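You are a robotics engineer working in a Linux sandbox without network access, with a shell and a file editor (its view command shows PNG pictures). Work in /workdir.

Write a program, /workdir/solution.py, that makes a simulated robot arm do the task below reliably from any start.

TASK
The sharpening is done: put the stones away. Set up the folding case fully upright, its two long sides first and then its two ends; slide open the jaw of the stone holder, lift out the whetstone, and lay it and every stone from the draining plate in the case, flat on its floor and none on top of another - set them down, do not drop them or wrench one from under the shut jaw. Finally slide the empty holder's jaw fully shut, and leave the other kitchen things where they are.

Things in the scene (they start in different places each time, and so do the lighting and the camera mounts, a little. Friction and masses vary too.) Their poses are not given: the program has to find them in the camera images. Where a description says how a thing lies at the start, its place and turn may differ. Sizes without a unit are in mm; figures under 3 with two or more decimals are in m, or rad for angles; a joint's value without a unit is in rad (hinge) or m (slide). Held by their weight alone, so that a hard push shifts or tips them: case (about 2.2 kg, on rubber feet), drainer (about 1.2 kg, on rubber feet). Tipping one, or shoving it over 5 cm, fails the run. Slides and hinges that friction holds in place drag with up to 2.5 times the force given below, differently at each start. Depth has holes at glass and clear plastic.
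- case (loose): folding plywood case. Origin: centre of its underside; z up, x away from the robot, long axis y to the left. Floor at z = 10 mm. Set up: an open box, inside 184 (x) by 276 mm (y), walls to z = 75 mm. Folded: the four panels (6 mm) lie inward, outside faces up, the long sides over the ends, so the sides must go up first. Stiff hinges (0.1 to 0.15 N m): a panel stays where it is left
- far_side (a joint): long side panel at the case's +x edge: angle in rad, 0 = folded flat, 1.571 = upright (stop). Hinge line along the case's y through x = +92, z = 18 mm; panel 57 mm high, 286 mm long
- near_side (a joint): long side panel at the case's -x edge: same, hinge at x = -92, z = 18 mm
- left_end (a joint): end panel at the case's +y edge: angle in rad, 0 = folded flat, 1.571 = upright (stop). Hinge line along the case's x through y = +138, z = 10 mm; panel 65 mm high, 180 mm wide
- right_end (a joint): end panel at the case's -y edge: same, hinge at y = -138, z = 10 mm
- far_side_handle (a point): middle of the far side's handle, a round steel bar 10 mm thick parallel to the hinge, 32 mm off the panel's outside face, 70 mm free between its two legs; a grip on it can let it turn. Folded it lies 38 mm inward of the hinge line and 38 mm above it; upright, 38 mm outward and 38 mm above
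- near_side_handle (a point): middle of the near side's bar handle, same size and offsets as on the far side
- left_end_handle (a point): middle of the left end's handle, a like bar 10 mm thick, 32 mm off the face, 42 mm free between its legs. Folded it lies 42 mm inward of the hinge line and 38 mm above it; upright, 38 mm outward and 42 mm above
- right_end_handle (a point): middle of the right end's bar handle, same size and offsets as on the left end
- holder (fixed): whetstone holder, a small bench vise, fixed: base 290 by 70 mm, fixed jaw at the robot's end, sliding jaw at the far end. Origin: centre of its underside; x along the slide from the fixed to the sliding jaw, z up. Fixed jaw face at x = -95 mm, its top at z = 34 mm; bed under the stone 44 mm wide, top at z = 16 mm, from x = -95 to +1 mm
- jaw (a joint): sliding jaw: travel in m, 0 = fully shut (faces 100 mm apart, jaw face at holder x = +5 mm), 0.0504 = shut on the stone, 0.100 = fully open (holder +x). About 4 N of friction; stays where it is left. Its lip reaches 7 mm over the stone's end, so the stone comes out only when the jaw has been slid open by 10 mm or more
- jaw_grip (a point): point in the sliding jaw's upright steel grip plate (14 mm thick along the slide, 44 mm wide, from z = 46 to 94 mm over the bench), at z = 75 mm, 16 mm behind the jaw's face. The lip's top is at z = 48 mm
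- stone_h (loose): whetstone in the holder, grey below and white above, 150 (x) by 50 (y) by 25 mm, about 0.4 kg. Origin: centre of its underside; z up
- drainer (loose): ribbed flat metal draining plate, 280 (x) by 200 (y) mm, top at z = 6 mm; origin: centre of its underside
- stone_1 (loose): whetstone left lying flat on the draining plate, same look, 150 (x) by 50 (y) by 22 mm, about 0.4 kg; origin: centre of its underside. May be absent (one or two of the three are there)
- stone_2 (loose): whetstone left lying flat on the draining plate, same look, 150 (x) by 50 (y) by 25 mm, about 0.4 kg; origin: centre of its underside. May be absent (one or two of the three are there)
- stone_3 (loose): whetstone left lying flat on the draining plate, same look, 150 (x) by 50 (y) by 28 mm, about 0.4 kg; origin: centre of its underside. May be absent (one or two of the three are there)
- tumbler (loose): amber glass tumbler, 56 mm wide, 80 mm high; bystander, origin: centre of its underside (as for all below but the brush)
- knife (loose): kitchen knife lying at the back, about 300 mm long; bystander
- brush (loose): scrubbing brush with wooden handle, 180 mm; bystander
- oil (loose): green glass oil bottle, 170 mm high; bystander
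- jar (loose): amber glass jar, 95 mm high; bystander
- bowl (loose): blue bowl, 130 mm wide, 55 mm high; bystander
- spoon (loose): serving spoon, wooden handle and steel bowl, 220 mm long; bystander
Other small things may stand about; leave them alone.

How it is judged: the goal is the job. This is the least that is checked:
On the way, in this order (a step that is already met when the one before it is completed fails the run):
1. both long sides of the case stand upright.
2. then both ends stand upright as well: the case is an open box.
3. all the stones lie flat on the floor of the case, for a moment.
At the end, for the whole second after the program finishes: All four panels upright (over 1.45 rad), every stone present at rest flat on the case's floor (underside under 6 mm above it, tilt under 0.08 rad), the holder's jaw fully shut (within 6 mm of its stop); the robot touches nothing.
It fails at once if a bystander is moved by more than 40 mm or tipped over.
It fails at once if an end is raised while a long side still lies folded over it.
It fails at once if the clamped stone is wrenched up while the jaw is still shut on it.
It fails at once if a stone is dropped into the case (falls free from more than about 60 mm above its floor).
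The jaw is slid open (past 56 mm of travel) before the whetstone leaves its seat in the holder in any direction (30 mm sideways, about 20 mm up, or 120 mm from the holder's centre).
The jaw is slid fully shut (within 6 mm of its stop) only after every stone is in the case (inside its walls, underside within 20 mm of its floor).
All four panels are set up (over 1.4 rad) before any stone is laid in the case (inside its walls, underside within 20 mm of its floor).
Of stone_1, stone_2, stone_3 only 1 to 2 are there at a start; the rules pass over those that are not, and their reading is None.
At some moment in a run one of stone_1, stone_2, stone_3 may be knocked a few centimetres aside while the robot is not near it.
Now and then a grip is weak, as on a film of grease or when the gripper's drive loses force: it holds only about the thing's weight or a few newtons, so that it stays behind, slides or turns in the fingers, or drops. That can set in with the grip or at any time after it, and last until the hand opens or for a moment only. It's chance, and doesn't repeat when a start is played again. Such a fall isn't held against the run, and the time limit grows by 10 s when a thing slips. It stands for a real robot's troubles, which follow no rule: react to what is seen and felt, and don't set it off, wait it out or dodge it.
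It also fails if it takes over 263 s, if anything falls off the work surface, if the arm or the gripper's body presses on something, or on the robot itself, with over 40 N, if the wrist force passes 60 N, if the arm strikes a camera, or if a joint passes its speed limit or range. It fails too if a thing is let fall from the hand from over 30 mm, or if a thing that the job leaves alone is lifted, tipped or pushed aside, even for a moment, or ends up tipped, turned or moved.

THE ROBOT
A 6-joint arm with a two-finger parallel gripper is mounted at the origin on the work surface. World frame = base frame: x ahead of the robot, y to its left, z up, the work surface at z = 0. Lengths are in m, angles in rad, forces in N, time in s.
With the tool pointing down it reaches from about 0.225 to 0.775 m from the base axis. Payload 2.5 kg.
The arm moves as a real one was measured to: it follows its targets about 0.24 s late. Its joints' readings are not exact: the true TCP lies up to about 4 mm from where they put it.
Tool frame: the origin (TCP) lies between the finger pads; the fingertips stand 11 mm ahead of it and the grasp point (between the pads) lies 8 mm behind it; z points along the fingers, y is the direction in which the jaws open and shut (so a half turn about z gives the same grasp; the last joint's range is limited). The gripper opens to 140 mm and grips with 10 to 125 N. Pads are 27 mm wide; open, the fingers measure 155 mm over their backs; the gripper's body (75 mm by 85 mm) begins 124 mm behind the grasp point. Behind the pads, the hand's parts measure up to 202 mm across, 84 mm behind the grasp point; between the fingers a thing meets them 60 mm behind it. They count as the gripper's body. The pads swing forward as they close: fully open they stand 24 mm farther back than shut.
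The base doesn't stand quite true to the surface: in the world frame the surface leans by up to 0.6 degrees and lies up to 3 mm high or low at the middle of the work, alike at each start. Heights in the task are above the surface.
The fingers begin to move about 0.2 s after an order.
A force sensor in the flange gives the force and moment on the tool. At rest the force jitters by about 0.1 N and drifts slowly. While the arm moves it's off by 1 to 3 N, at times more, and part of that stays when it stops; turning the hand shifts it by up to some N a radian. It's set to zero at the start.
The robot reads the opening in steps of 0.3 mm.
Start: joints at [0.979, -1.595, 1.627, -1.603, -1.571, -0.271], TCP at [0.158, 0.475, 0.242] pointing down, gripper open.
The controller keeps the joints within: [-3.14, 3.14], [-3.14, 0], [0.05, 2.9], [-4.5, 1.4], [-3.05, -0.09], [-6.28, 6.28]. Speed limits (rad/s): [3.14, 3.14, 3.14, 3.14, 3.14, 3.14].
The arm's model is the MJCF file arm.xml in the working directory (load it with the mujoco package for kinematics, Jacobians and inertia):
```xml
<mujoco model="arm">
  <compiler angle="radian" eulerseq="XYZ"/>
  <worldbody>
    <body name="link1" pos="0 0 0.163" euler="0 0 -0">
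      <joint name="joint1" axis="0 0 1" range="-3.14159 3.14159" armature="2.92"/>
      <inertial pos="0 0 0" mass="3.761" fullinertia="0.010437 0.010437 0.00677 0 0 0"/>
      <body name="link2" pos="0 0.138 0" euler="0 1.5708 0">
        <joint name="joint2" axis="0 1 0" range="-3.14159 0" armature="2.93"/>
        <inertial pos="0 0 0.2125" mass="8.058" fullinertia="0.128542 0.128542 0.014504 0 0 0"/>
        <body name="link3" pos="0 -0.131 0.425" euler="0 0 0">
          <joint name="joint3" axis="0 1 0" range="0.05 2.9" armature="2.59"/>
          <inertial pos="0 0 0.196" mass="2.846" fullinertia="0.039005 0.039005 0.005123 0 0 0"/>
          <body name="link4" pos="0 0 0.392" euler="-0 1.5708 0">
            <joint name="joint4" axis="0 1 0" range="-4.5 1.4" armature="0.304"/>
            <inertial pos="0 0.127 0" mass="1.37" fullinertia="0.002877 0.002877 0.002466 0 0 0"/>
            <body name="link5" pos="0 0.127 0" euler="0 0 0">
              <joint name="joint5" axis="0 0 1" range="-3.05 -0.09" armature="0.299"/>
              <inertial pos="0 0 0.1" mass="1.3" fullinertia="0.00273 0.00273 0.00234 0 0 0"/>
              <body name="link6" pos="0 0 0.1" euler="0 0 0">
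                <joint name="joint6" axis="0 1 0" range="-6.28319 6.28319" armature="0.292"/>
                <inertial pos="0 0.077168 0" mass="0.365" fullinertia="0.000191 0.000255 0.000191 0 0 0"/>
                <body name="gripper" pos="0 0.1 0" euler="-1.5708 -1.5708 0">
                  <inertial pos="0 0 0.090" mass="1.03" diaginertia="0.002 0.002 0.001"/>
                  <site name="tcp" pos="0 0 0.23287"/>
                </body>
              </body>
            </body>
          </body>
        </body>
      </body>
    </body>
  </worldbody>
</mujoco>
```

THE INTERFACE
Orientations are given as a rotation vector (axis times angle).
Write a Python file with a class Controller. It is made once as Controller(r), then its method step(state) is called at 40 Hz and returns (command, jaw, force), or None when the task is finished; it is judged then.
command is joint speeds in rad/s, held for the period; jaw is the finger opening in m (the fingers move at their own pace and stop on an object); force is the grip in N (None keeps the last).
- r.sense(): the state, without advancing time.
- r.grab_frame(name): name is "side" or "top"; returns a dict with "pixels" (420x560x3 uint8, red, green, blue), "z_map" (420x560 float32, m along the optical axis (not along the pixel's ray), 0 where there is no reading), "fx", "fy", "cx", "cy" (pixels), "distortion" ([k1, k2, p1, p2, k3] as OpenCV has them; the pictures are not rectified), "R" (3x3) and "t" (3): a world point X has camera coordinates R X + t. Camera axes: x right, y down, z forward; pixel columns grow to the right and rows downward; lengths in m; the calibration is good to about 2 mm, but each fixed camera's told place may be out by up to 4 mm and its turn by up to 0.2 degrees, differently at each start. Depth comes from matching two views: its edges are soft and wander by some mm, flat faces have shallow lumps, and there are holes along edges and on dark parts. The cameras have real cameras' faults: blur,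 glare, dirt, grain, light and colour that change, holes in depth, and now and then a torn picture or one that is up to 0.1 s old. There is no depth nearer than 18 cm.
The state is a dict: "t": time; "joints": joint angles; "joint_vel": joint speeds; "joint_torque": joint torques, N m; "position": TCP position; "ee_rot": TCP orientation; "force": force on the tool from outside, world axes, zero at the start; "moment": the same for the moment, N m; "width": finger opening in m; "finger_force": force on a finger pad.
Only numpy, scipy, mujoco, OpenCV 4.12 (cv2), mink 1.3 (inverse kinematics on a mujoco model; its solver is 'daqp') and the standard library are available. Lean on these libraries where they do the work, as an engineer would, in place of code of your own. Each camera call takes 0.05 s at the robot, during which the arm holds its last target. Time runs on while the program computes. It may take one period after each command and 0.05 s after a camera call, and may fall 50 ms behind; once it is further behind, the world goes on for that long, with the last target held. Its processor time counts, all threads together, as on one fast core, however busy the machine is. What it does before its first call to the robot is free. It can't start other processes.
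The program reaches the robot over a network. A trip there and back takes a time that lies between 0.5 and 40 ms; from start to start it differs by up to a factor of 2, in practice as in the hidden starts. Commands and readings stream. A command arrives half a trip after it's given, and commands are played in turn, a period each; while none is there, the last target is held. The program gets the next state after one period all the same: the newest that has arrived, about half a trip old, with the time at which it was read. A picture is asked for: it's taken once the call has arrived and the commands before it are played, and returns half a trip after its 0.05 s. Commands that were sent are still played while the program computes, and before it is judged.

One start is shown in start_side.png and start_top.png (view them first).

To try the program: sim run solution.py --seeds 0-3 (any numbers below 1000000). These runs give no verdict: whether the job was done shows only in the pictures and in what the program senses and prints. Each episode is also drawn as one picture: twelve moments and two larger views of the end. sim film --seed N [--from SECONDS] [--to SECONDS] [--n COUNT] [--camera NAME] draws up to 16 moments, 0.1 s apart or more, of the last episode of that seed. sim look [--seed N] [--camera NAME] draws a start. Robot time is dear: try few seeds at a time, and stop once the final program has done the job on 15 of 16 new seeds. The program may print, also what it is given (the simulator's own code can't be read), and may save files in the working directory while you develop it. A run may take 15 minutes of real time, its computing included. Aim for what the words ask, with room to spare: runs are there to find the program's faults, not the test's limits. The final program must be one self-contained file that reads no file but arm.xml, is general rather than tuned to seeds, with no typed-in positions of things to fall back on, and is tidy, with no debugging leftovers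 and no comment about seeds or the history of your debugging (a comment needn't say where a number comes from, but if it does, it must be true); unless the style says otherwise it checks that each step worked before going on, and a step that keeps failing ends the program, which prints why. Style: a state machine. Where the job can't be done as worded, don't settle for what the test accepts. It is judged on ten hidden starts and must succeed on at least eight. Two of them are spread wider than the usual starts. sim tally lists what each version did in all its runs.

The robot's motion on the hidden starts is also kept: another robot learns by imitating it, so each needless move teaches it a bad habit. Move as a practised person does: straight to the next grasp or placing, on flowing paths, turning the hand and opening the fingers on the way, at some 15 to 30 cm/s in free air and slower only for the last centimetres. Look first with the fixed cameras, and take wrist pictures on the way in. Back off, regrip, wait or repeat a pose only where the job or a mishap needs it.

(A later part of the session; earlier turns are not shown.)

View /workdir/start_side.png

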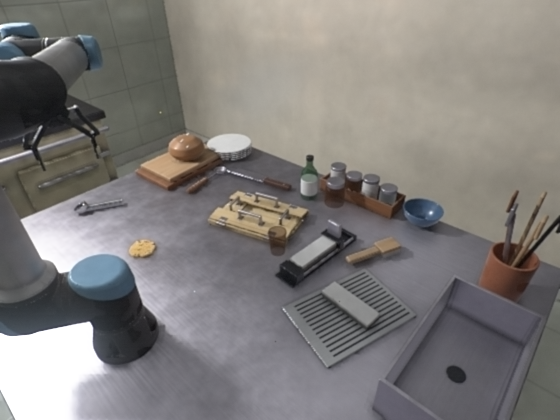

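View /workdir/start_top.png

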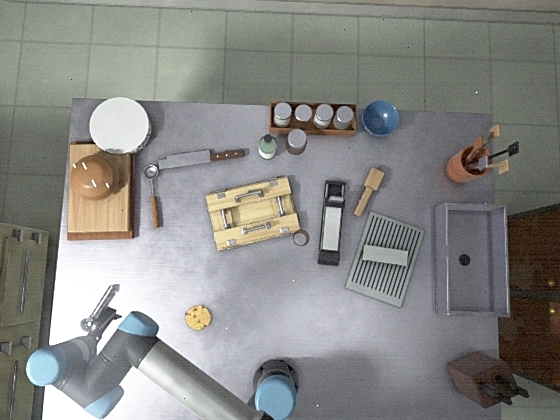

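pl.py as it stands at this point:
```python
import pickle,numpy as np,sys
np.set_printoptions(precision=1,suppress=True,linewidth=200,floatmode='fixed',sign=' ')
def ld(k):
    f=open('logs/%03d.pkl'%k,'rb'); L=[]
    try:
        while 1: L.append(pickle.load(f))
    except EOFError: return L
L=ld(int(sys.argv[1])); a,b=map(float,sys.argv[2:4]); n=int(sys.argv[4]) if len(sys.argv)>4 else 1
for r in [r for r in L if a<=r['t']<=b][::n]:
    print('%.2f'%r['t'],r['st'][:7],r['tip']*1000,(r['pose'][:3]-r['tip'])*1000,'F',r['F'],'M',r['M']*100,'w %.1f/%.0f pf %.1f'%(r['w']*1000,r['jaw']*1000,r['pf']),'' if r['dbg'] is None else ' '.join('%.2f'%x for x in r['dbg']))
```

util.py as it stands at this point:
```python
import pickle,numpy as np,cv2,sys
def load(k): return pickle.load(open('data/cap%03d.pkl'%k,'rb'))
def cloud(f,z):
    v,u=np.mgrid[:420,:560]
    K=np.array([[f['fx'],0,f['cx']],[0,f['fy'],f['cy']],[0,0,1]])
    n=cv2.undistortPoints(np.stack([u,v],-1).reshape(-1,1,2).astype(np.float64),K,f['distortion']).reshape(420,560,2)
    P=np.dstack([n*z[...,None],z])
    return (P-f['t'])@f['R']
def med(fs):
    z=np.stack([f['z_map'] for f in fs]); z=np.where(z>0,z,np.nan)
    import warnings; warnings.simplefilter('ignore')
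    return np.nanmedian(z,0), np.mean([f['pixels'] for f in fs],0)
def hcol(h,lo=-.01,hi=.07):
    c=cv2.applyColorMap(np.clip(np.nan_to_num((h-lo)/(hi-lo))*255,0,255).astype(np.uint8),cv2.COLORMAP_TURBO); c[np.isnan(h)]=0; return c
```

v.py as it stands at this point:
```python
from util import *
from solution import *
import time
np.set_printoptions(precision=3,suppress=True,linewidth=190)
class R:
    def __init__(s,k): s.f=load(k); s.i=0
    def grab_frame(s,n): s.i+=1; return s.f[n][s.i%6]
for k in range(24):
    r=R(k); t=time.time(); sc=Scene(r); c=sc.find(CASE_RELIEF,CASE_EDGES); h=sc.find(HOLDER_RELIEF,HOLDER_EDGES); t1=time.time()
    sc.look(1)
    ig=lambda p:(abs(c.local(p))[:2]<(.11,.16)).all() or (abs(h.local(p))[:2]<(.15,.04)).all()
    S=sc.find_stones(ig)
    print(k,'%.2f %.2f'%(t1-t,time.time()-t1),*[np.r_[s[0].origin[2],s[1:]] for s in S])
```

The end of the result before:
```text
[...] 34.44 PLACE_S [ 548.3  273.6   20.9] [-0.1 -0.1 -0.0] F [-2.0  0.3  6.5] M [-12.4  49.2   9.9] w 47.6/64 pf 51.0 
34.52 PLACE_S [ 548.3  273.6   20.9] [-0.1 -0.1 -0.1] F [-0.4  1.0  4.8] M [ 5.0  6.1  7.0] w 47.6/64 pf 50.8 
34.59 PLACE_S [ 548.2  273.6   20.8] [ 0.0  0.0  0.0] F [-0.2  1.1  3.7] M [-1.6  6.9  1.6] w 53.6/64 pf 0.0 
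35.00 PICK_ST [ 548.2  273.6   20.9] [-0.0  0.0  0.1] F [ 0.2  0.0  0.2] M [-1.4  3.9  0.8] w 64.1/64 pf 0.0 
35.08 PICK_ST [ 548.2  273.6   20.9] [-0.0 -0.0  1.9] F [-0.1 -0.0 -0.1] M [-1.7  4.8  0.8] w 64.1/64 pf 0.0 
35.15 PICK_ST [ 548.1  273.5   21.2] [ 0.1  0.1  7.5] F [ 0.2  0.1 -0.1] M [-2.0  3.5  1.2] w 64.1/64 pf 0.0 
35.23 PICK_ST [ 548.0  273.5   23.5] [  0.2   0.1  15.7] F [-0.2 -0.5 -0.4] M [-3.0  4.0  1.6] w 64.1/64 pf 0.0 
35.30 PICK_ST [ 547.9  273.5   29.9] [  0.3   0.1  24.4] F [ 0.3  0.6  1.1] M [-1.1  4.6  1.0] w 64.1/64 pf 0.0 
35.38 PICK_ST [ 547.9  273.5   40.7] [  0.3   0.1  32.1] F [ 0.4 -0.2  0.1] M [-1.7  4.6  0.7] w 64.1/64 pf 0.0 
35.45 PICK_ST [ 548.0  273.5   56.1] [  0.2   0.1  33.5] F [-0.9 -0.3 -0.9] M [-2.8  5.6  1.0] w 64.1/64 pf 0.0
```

```bash
cd /workdir; python pl.py 0 39.2 40.9 3; python pl.py 0 8.6 11.9 3;  python pl.py 0 58 60.3 3
cat > v.py <<'E'
from util import *
import glob
bad=[]
for k in range(24):
    fr=load(k)
    for n in fr:
        I=np.array([f['pixels'].mean(-1) for f in fr[n]]); I/=I.mean((1,2),keepdims=True); I=np.array([cv2.GaussianBlur(i,(0,0),1.5) for i in I]); M=np.median(I,0)
        Z=np.array([f['z_map'] for f in fr[n]]); 
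        for i in range(6):
            e=np.percentile(abs(I[i]-M),99.5); bad.append((e,k,n,i,(Z[i]==0).mean(), np.median((Z[i]-np.median(Z,0))[150:300,150:450])))
bad.sort(reverse=True); print(*bad[:8],sep='\n'); print(max(b[4] for b in bad), max(abs(b[5]) for b in bad))
cv2.imwrite('m.png',np.vstack([np.hstack([load(b[1])[b[2]][b[3]]['pixels'][...,::-1] for b in bad[j:j+3]]) for j in (0,3)]))
E
python v.py
```

View /workdir/m.png

```text
39.20 PICK_ST [ 576.6 -434.7    9.5] [ 0.1 -0.0 -1.9] F [-0.2  0.0  1.2] M [-2.8  4.8  0.7] w 76.1/72 pf 0.0 
39.27 PICK_ST [ 576.6 -434.7    7.5] [ 0.1 -0.1  0.1] F [-0.1  1.0  0.5] M [-3.5  4.7 -0.6] w 76.1/72 pf 0.0 
39.35 PICK_ST [ 576.6 -434.7    7.1] [ 0.1 -0.1  0.4] F [ 0.1 -0.3  0.1] M [-3.8  4.3 -0.5] w 76.1/70 pf 0.0 
39.42 PICK_ST [ 576.6 -434.8    7.3] [ 0.1  0.0  0.3] F [-0.3 -0.0  0.4] M [-2.6  4.5 -0.6] w 75.0/64 pf 0.0 
39.50 PICK_ST [ 576.6 -434.8    7.4] [ 0.0  0.0  0.2] F [-0.2  0.1  0.1] M [-3.1  4.4 -1.7] w 72.1/58 pf 0.0 
39.58 PICK_ST [ 576.7 -434.8    7.5] [ 0.0  0.0  0.1] F [-0.4 -0.1  0.4] M [-3.2  4.0 -1.0] w 71.2/52 pf 0.0 
39.65 PICK_ST [ 576.7 -434.7    7.5] [ 0.0  0.0  0.1] F [-0.2  0.2  0.6] M [-3.7  4.5  0.4] w 65.3/46 pf 0.0 
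39.73 PICK_ST [ 576.7 -434.8    7.6] [-0.0  0.1 -0.0] F [-0.4 -0.1  0.6] M [-3.4  2.3 -0.8] w 59.3/40 pf 0.0 
39.80 PICK_ST [ 576.7 -434.7    7.6] [-1.1  0.6 -0.0] F [-5.3  2.5  6.8] M [ 115.5  194.9    5.6] w 53.3/34 pf 3.2 
39.88 PICK_ST [ 575.7 -434.3    7.9] [-0.3  0.3 -0.3] F [-9.8  5.9 12.1] M [ 251.0  374.7    3.2] w 49.3/28 pf 20.9 
39.95 PICK_ST [ 575.4 -434.2    8.0] [-0.1  0.3 -0.4] F [-4.6  1.6  6.1] M [  82.9  153.6    1.5] w 49.3/22 pf 22.2 
40.02 PICK_ST [ 575.3 -434.1    8.0] [-0.1  0.2 -0.4] F [-2.4  0.2  4.4] M [32.5 78.3 -0.1] w 49.3/16 pf 22.7 
40.10 PICK_ST [ 575.3 -434.2    8.0] [-0.1  0.2 -0.5] F [-2.0  0.4 13.7] M [76.7 96.0 -0.6] w 47.9/0 pf 62.5 
40.17 PICK_ST [ 575.4 -434.2    8.2] [-0.2  0.3 -0.7] F [-0.7 -0.9  5.0] M [-0.0 20.7  0.4] w 47.9/0 pf 56.0 
40.25 PICK_ST [ 575.4 -434.2    8.2] [-0.2  0.3 -0.6] F [-0.5 -1.0  5.2] M [-1.1 20.0  0.8] w 47.9/0 pf 56.1 
40.33 PLACE_S [ 575.4 -434.3    8.2] [-0.2  0.3 -0.2] F [ 0.0  0.1 -0.2] M [  0.7  21.0   0.3] w 47.9/0 pf 56.1 
40.40 PLACE_S [ 575.4 -434.2    8.2] [-0.2  0.3  2.4] F [ 0.1 -0.2 -0.6] M [-10.3  11.3  -1.2] w 47.9/0 pf 55.7 
40.48 PLACE_S [ 575.1 -433.9    8.5] [ 0.1 -0.0  6.6] F [-0.1  0.6 -5.0] M [-4.5  8.3 -1.3] w 47.9/0 pf 50.8 
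40.55 PLACE_S [ 574.8 -433.6   10.6] [ 0.4 -0.3  9.7] F [-0.5 -0.1 -0.2] M [-0.6  7.2  0.6] w 47.9/0 pf 50.8 
40.62 PLACE_S [ 574.9 -433.6   14.9] [ 0.3 -0.3 14.1] F [ 0.2  0.3  0.2] M [-4.6  5.5 -0.0] w 47.9/0 pf 50.8 
40.70 PLACE_S [ 574.8 -433.6   20.7] [ 0.4 -0.4 21.5] F [-0.4 -0.2 -0.3] M [-4.7  6.5 -1.5] w 47.9/0 pf 50.8 
40.77 PLACE_S [ 574.7 -433.4   29.8] [ 0.4 -0.5 30.1] F [-0.4  0.1 -0.0] M [-3.4  5.6  0.1] w 47.9/0 pf 50.8 
40.85 PLACE_S [ 574.7 -433.5   43.5] [ 0.4 -0.4 36.6] F [-0.0  1.0  0.6] M [-4.6  7.6  0.6] w 47.9/0 pf 50.8 
8.62 RAISE_P [ 621.8  217.3   54.1] [-0.2 -0.1 -7.9] F [-0.2  0.9 -0.3] M [-1.6  3.6  0.8] w 39.9/40 pf 0.0 
8.69 RAISE_P [ 621.7  217.3   49.7] [-0.1 -0.1 -6.9] F [ 0.1  1.1  0.1] M [-1.3  4.6  0.9] w 39.9/40 pf 0.0 
8.77 RAISE_P [ 621.6  217.3   45.4] [-0.0 -0.0 -3.4] F [ 0.0  1.1 -0.8] M [-0.2  3.2  1.7] w 39.9/40 pf 0.0 
8.84 RAISE_P [ 621.5  217.2   42.5] [ 0.1  0.1 -0.5] F [-0.3  1.0 -1.1] M [-1.1  3.0  1.8] w 39.9/36 pf 0.0 
8.92 RAISE_P [ 621.5  217.2   41.7] [ 0.1  0.0  0.3] F [-0.0  0.8 -0.6] M [-1.2  3.8  0.5] w 39.9/36 pf 0.0 
8.99 RAISE_P [ 621.6  217.3   41.7] [ 0.0 -0.0  0.3] F [ 0.3  0.2  0.4] M [ 0.6  2.6  0.4] w 39.9/30 pf 0.0 
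9.07 RAISE_P [ 621.6  217.3   41.8] [-0.0 -0.0  0.2] F [ 0.2  0.5  0.3] M [-1.1  3.5  1.0] w 36.2/24 pf 0.0 
9.14 RAISE_P [ 621.6  217.2   41.8] [-0.0  0.0  0.2] F [-0.0 -0.1  0.3] M [-1.8  3.6  1.6] w 35.9/18 pf 0.0 
9.22 RAISE_P [ 621.6  217.3   42.0] [-0.0  0.0  0.0] F [-0.3  0.2  0.3] M [-0.2  2.6  0.7] w 31.3/12 pf 0.0 
9.29 RAISE_P [ 621.6  217.3   42.0] [-0.0  0.0  0.0] F [-0.2 -0.0  0.5] M [-0.9  3.9  1.8] w 25.4/6 pf 0.0 
9.37 RAISE_P [ 621.6  217.3   42.0] [-0.0  0.0 -0.0] F [-0.3  0.2  0.5] M [-0.3  3.5  1.4] w 19.4/0 pf 0.0 
9.44 RAISE_P [ 622.1  217.4   42.0] [ 1.8  0.5 -0.0] F [ 9.4  2.5 -9.0] M [  82.0 -295.0    7.3] w 13.7/0 pf 4.7 
9.52 RAISE_P [ 622.5  217.5   41.8] [ 1.4  0.4  0.2] F [-4.0 -1.4  2.2] M [-43.1 153.2  13.9] w 9.1/0 pf 11.0 
9.59 RAISE_P [ 622.8  217.7   41.7] [ 0.9  0.2  0.3] F [-10.8  -3.3   7.0] M [-100.9  357.5   15.7] w 9.1/0 pf 11.6 
9.67 RAISE_P [ 622.9  217.6   41.8] [ 0.6  0.2  0.2] F [-10.1  -3.2   6.5] M [-103.9  345.5   16.3] w 9.1/0 pf 11.6 
9.74 RAISE_P [ 622.9  217.6   41.8] [ 0.4  0.2  0.2] F [-8.5 -2.9  4.9] M [-90.3 291.2  16.3] w 9.1/0 pf 11.4 
9.82 RAISE_P [ 622.7  217.6   41.8] [ 0.4  0.1  0.2] F [-6.3 -2.4  3.7] M [-75.8 229.7  17.2] w 9.1/0 pf 11.2 
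9.89 RAISE_P [ 622.7  217.5   41.8] [ 0.3  0.1  0.2] F [-5.0 -2.1  2.7] M [-64.3 173.9  16.5] w 9.1/0 pf 11.1 
9.97 RAISE_P [ 622.6  217.5   41.9] [ 0.2  0.1  0.1] F [-3.5 -2.0  1.6] M [-54.9 131.2  15.1] w 9.1/0 pf 11.0 
10.04 RAISE_P [ 622.6  217.5   41.8] [ 0.2  0.1  0.2] F [-2.7 -1.3  1.2] M [-46.1  99.2  15.7] w 9.1/0 pf 10.9 
10.12 RAISE_P [ 622.6  217.5   41.9] [ 0.3  0.1  0.3] F [-2.1 -1.2  0.6] M [-39.7  76.2  15.1] w 9.1/0 pf 10.9 0.00 1.23 2.05 0.02
10.19 RAISE_P [ 622.6  217.5   41.9] [ 1.3  0.4  1.3] F [-1.5 -0.9  0.5] M [-34.2  60.7  14.9] w 9.1/0 pf 10.9 0.03 0.93 1.52 0.05
10.27 RAISE_P [ 622.6  217.5   42.0] [ 3.5  1.0  3.2] F [-2.4 -1.9 -3.2] M [-47.8  87.4  13.8] w 9.1/0 pf 10.6 0.09 4.24 -0.61 0.06
10.34 RAISE_P [ 623.4  217.8   42.8] [ 6.1  1.7  5.2] F [-3.6 -1.9 -4.4] M [-45.4 106.7  14.7] w 9.1/0 pf 10.6 0.17 5.80 -1.27 0.03
10.42 RAISE_P [ 625.7  218.5   44.9] [ 8.4  2.3  6.1] F [-5.2 -2.2 -3.6] M [-53.7 138.4  17.2] w 9.1/0 pf 10.6 0.28 6.64 -0.43 0.01
10.49 RAISE_P [ 629.3  219.4   47.7] [ 9.7  2.7  5.8] F [-6.5 -2.3 -0.4] M [-63.2 177.2  16.1] w 9.1/0 pf 10.7 0.38 6.46 2.31 0.03
10.57 RAISE_P [ 633.9  220.7   50.7] [ 10.2   2.8   4.7] F [-6.1 -2.0  0.3] M [-69.5 197.9  16.2] w 9.1/0 pf 10.7 0.49 6.02 2.12 0.08
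10.64 RAISE_P [ 638.9  222.0   53.3] [ 10.5   2.9   3.5] F [-6.5 -2.6  1.0] M [-70.0 201.7  15.8] w 9.1/0 pf 10.7 0.59 6.66 2.31 0.13
10.72 RAISE_P [ 644.1  223.4   55.4] [ 10.6   3.0   2.3] F [-5.0 -2.4  1.2] M [-69.4 191.6  15.3] w 9.1/0 pf 10.7 0.70 5.31 1.67 0.18
10.79 RAISE_P [ 649.5  224.9   56.9] [ 10.7   3.0   1.1] F [-6.1 -1.8  2.7] M [-68.9 189.4  14.8] w 9.1/0 pf 10.6 0.80 6.44 2.57 0.23
10.87 RAISE_P [ 655.1  226.4   57.8] [10.6  3.0 -0.1] F [-5.2 -2.6  3.5] M [-65.9 180.5  16.0] w 9.1/0 pf 10.6 0.91 6.08 2.83 0.30
10.94 RAISE_P [ 660.6  228.0   58.1] [10.4  2.9 -1.4] F [-4.8 -2.2  4.3] M [-60.8 169.3  15.2] w 9.1/0 pf 10.5 1.01 6.07 2.98 0.36
11.02 RAISE_P [ 666.2  229.5   57.8] [10.0  2.9 -2.6] F [-4.1 -2.2  5.1] M [-55.2 155.1  15.7] w 9.1/0 pf 10.5 1.11 5.96 3.31 0.44
11.09 RAISE_P [ 671.7  231.0   56.9] [ 8.7  2.5 -3.3] F [-4.2 -2.0  4.4] M [-50.1 141.0  14.7] w 9.1/0 pf 10.4 1.20 5.94 2.19 0.50
11.17 RAISE_P [ 676.7  232.4   55.5] [ 6.8  2.0 -3.3] F [-3.6 -1.3  4.6] M [-44.5 123.7  16.1] w 9.1/0 pf 10.3 1.27 5.52 2.32 0.55
11.24 RAISE_P [ 680.8  233.5   53.8] [ 5.3  1.5 -3.1] F [-3.9 -1.1  4.5] M [-43.3 116.8  14.4] w 9.1/0 pf 10.2 1.32 5.72 1.84 0.59
11.32 RAISE_P [ 683.9  234.4   52.2] [ 4.0  1.2 -2.6] F [-3.8 -1.7  3.6] M [-41.1 112.6  13.4] w 9.1/0 pf 10.2 1.36 5.39 0.78 0.60
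11.39 RAISE_P [ 686.3  235.1   50.8] [ 3.1  0.9 -2.2] F [-3.1 -1.9  3.9] M [-39.8 109.8  14.5] w 9.1/0 pf 10.1 1.39 5.08 1.27 0.64
11.47 RAISE_P [ 688.1  235.6   49.6] [ 2.4  0.7 -1.8] F [-3.4 -1.3  3.5] M [-41.3 108.8  14.7] w 9.1/0 pf 10.1 1.42 4.94 0.64 0.66
11.54 RAISE_P [ 689.5  235.9   48.6] [ 1.9  0.6 -1.5] F [-3.1 -1.5  3.9] M [-39.6 103.7  15.8] w 9.1/0 pf 10.0 1.44 5.05 0.97 0.68
11.62 RAISE_P [ 690.6  236.2   47.8] [ 1.6  0.5 -1.3] F [-2.8 -1.5  3.7] M [-37.8 103.2  15.8] w 9.1/0 pf 10.0 1.46 4.77 0.95 0.70
11.69 RAISE_P [ 691.5  236.5   47.2] [ 1.5  0.5 -1.3] F [-3.2 -1.3  3.3] M [-41.2 115.6  15.5] w 9.1/0 pf 10.0 1.48 4.75 0.29 0.71
11.77 RAISE_P [ 692.2  236.7   46.5] [ 1.5  0.5 -1.3] F [-3.2 -2.0  3.3] M [-41.4 109.4  16.3] w 9.1/0 pf 9.9 1.50 4.84 0.12 0.71
11.84 RAISE_P [ 692.9  236.9   45.8] [ 1.5  0.5 -1.3] F [-3.1 -1.2  2.7] M [-40.8 115.1  14.7] w 9.1/0 pf 9.9 1.52 4.28 -0.24 0.71
58.00 SHUT_JA [ 719.1 -157.3   65.8] [ 0.0 -0.0  0.2] F [ 0.3 -0.1  0.2] M [-4.4  4.8  0.1] w 29.9/14 pf 0.0 
58.08 SHUT_JA [ 719.1 -157.3   65.9] [-0.0  0.0  0.1] F [ 0.1 -0.1 -0.1] M [-3.9  4.3 -0.8] w 27.4/8 pf 0.0 
58.15 SHUT_JA [ 719.1 -157.3   66.0] [-0.0  0.0 -0.0] F [ 0.1 -0.1  0.1] M [-3.7  3.4 -1.1] w 21.4/2 pf 0.0 
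58.23 SHUT_JA [ 719.0 -157.3   65.9] [ 0.0  0.0  0.1] F [-0.1  0.2  0.2] M [-4.2  3.7 -0.5] w 15.4/0 pf 0.0 
58.30 SHUT_JA [ 718.9 -157.2   66.1] [ 0.1 -0.0 -0.1] F [-1.5  0.2  2.4] M [  7.9  78.0  31.9] w 13.1/0 pf 20.3 
58.38 SHUT_JA [ 718.9 -157.3   66.1] [-0.1  0.0 -0.1] F [-1.3  0.1  1.9] M [  6.1  66.4  30.6] w 13.1/0 pf 20.3 
58.45 SHUT_JA [ 718.9 -157.3   66.1] [-1.8  0.3 -0.1] F [-0.9 -0.1  1.7] M [  1.3  53.5  32.1] w 13.1/0 pf 20.3 
58.52 SHUT_JA [ 718.7 -157.3   66.1] [-7.4  1.3 -0.1] F [ 4.8 -1.1 -1.3] M [ -41.1 -122.5   28.1] w 13.1/0 pf 20.3 
58.60 SHUT_JA [ 716.6 -156.9   66.1] [-13.9   2.3  -0.1] F [ 6.3 -1.8 -0.9] M [ -38.1 -148.4   26.5] w 13.1/0 pf 20.5 
58.67 SHUT_JA [ 710.7 -155.9   66.1] [-16.9   2.8  -0.1] F [ 7.2 -1.1 -1.0] M [ -29.2 -150.4   25.7] w 13.1/0 pf 20.6 
58.75 SHUT_JA [ 702.4 -154.5   66.1] [-17.5   2.9  -0.1] F [ 6.2 -0.4 -1.7] M [ -19.2 -145.8   26.5] w 13.1/0 pf 20.6 
58.83 SHUT_JA [ 693.4 -153.0   66.2] [-17.4   2.8  -0.2] F [ 6.1  0.4 -1.3] M [  -7.8 -145.3   25.9] w 13.1/0 pf 20.6 
58.90 SHUT_JA [ 684.4 -151.4   66.1] [-17.2   2.7  -0.1] F [ 5.2 -0.8 -0.4] M [   1.6 -145.3   26.5] w 13.1/0 pf 20.6 
58.98 SHUT_JA [ 675.4 -149.9   66.3] [-16.9   2.6  -0.3] F [ 6.1 -0.1 -0.6] M [  15.9 -146.7   27.1] w 13.1/0 pf 20.6 
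59.05 SHUT_JA [ 666.5 -148.4   66.3] [-14.3   2.1  -0.3] F [ 6.1  0.7 -0.1] M [  28.0 -144.6   26.9] w 13.1/0 pf 20.7 
59.12 SHUT_JA [ 658.2 -146.9   66.3] [-8.4  1.0 -0.3] F [ 4.8  1.0 -0.3] M [  38.7 -131.5   26.0] w 13.1/0 pf 20.7 
59.20 SHUT_JA [ 652.5 -145.9   66.4] [-3.6  0.2 -0.4] F [ 4.3  1.1 -0.1] M [  43.8 -119.6   26.2] w 13.1/0 pf 20.7 
59.27 SHUT_JA [ 649.9 -145.6   66.4] [-1.9 -0.0 -0.4] F [ 5.2  1.8  0.1] M [  49.6 -124.3   27.4] w 13.1/0 pf 20.7 
59.35 SHUT_JA [ 648.9 -145.4   66.4] [-1.8 -0.1 -0.4] F [ 5.3  1.2  1.1] M [  53.4 -129.8   28.0] w 13.1/0 pf 20.8 
59.42 SHUT_JA [ 648.2 -145.3   66.4] [-1.9 -0.0 -0.4] F [ 5.4  1.6  2.1] M [  55.8 -129.4   27.7] w 13.1/0 pf 20.8 
59.50 SHUT_JA [ 647.4 -145.1   66.4] [-2.1 -0.0 -0.4] F [ 5.6  1.6  2.4] M [  58.2 -129.8   27.0] w 13.1/0 pf 20.8 
59.58 SHUT_JA [ 646.6 -145.0   66.5] [-2.2 -0.0 -0.5] F [ 5.4  1.7  2.1] M [  58.5 -130.7   27.6] w 13.1/0 pf 20.9 
59.65 SHUT_JA [ 645.8 -144.8   66.5] [-2.3 -0.0 -0.5] F [ 5.9  1.8  2.2] M [  61.2 -130.7   27.5] w 13.1/0 pf 20.9 
59.73 SHUT_JA [ 645.0 -144.7   66.4] [-2.3 -0.0 -0.4] F [ 5.1  2.1  2.6] M [  62.8 -132.5   27.1] w 13.1/0 pf 20.9 
59.80 SHUT_JA [ 644.6 -144.6   66.5] [ 0.0  0.0  0.0] F [14.5  0.2 -4.9] M [  -2.2 -430.2   20.4] w 13.1/0 pf 21.2 
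59.88 SHUT_JA [ 644.4 -144.6   66.5] [ 0.2 -0.1 -0.0] F [20.4 -1.7 -9.7] M [ -56.2 -643.3   17.2] w 13.1/40 pf 21.8 
59.95 SHUT_JA [ 644.8 -144.5   66.5] [-0.3 -0.1 -0.0] F [ 7.1  0.3 -2.6] M [  -3.2 -186.4   27.1] w 13.1/40 pf 20.8 
60.02 SHUT_JA [ 644.9 -144.5   66.5] [-0.3 -0.1 -0.1] F [ 4.5 -0.1 -1.5] M [   2.7 -116.5   27.0] w 13.1/40 pf 20.6 
60.10 SHUT_JA [ 644.6 -144.6   66.4] [-0.0 -0.0  0.0] F [ 0.2  0.1 -0.2] M [-4.1  6.1 -0.7] w 25.1/40 pf 0.0 
60.17 WITHDRA [ 644.6 -144.6   66.5] [ 0.0  0.0  0.2] F [ 0.3  0.1 -0.1] M [-3.3  3.2  0.1] w 39.6/40 pf 0.0 
60.25 WITHDRA [ 644.6 -144.6   66.5] [ 0.0  0.0  2.0] F [ 0.1  0.5 -0.5] M [-3.6  3.7 -0.1] w 39.9/40 pf 0.0 
(np.float64(0.3266686050235206), 13, 'side', 2, np.float64(0.11826105442176871), np.float32(0.0))
(np.float64(0.3202776226553641), 13, 'side', 0, np.float64(0.11279336734693877), np.float32(0.0))
(np.float64(0.30424072627955967), 13, 'side', 1, np.float64(0.12485969387755103), np.float32(0.0))
(np.float64(0.28338547837080785), 13, 'side', 3, np.float64(0.11472789115646259), np.float32(0.0))
(np.float64(0.2676763836719859), 13, 'side', 5, np.float64(0.11331632653061224), np.float32(0.0))
(np.float64(0.26608409146748707), 13, 'side', 4, np.float64(0.1078656462585034), np.float32(0.0))
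(np.float64(0.2607929473077979), 22, 'top', 0, np.float64(0.10563775510204082), np.float32(0.0))
(np.float64(0.25616000095825275), 22, 'top', 5, np.float64(0.10979166666666666), np.float32(-8.028746e-05))
0.18503826530612244 0.00030493736
```

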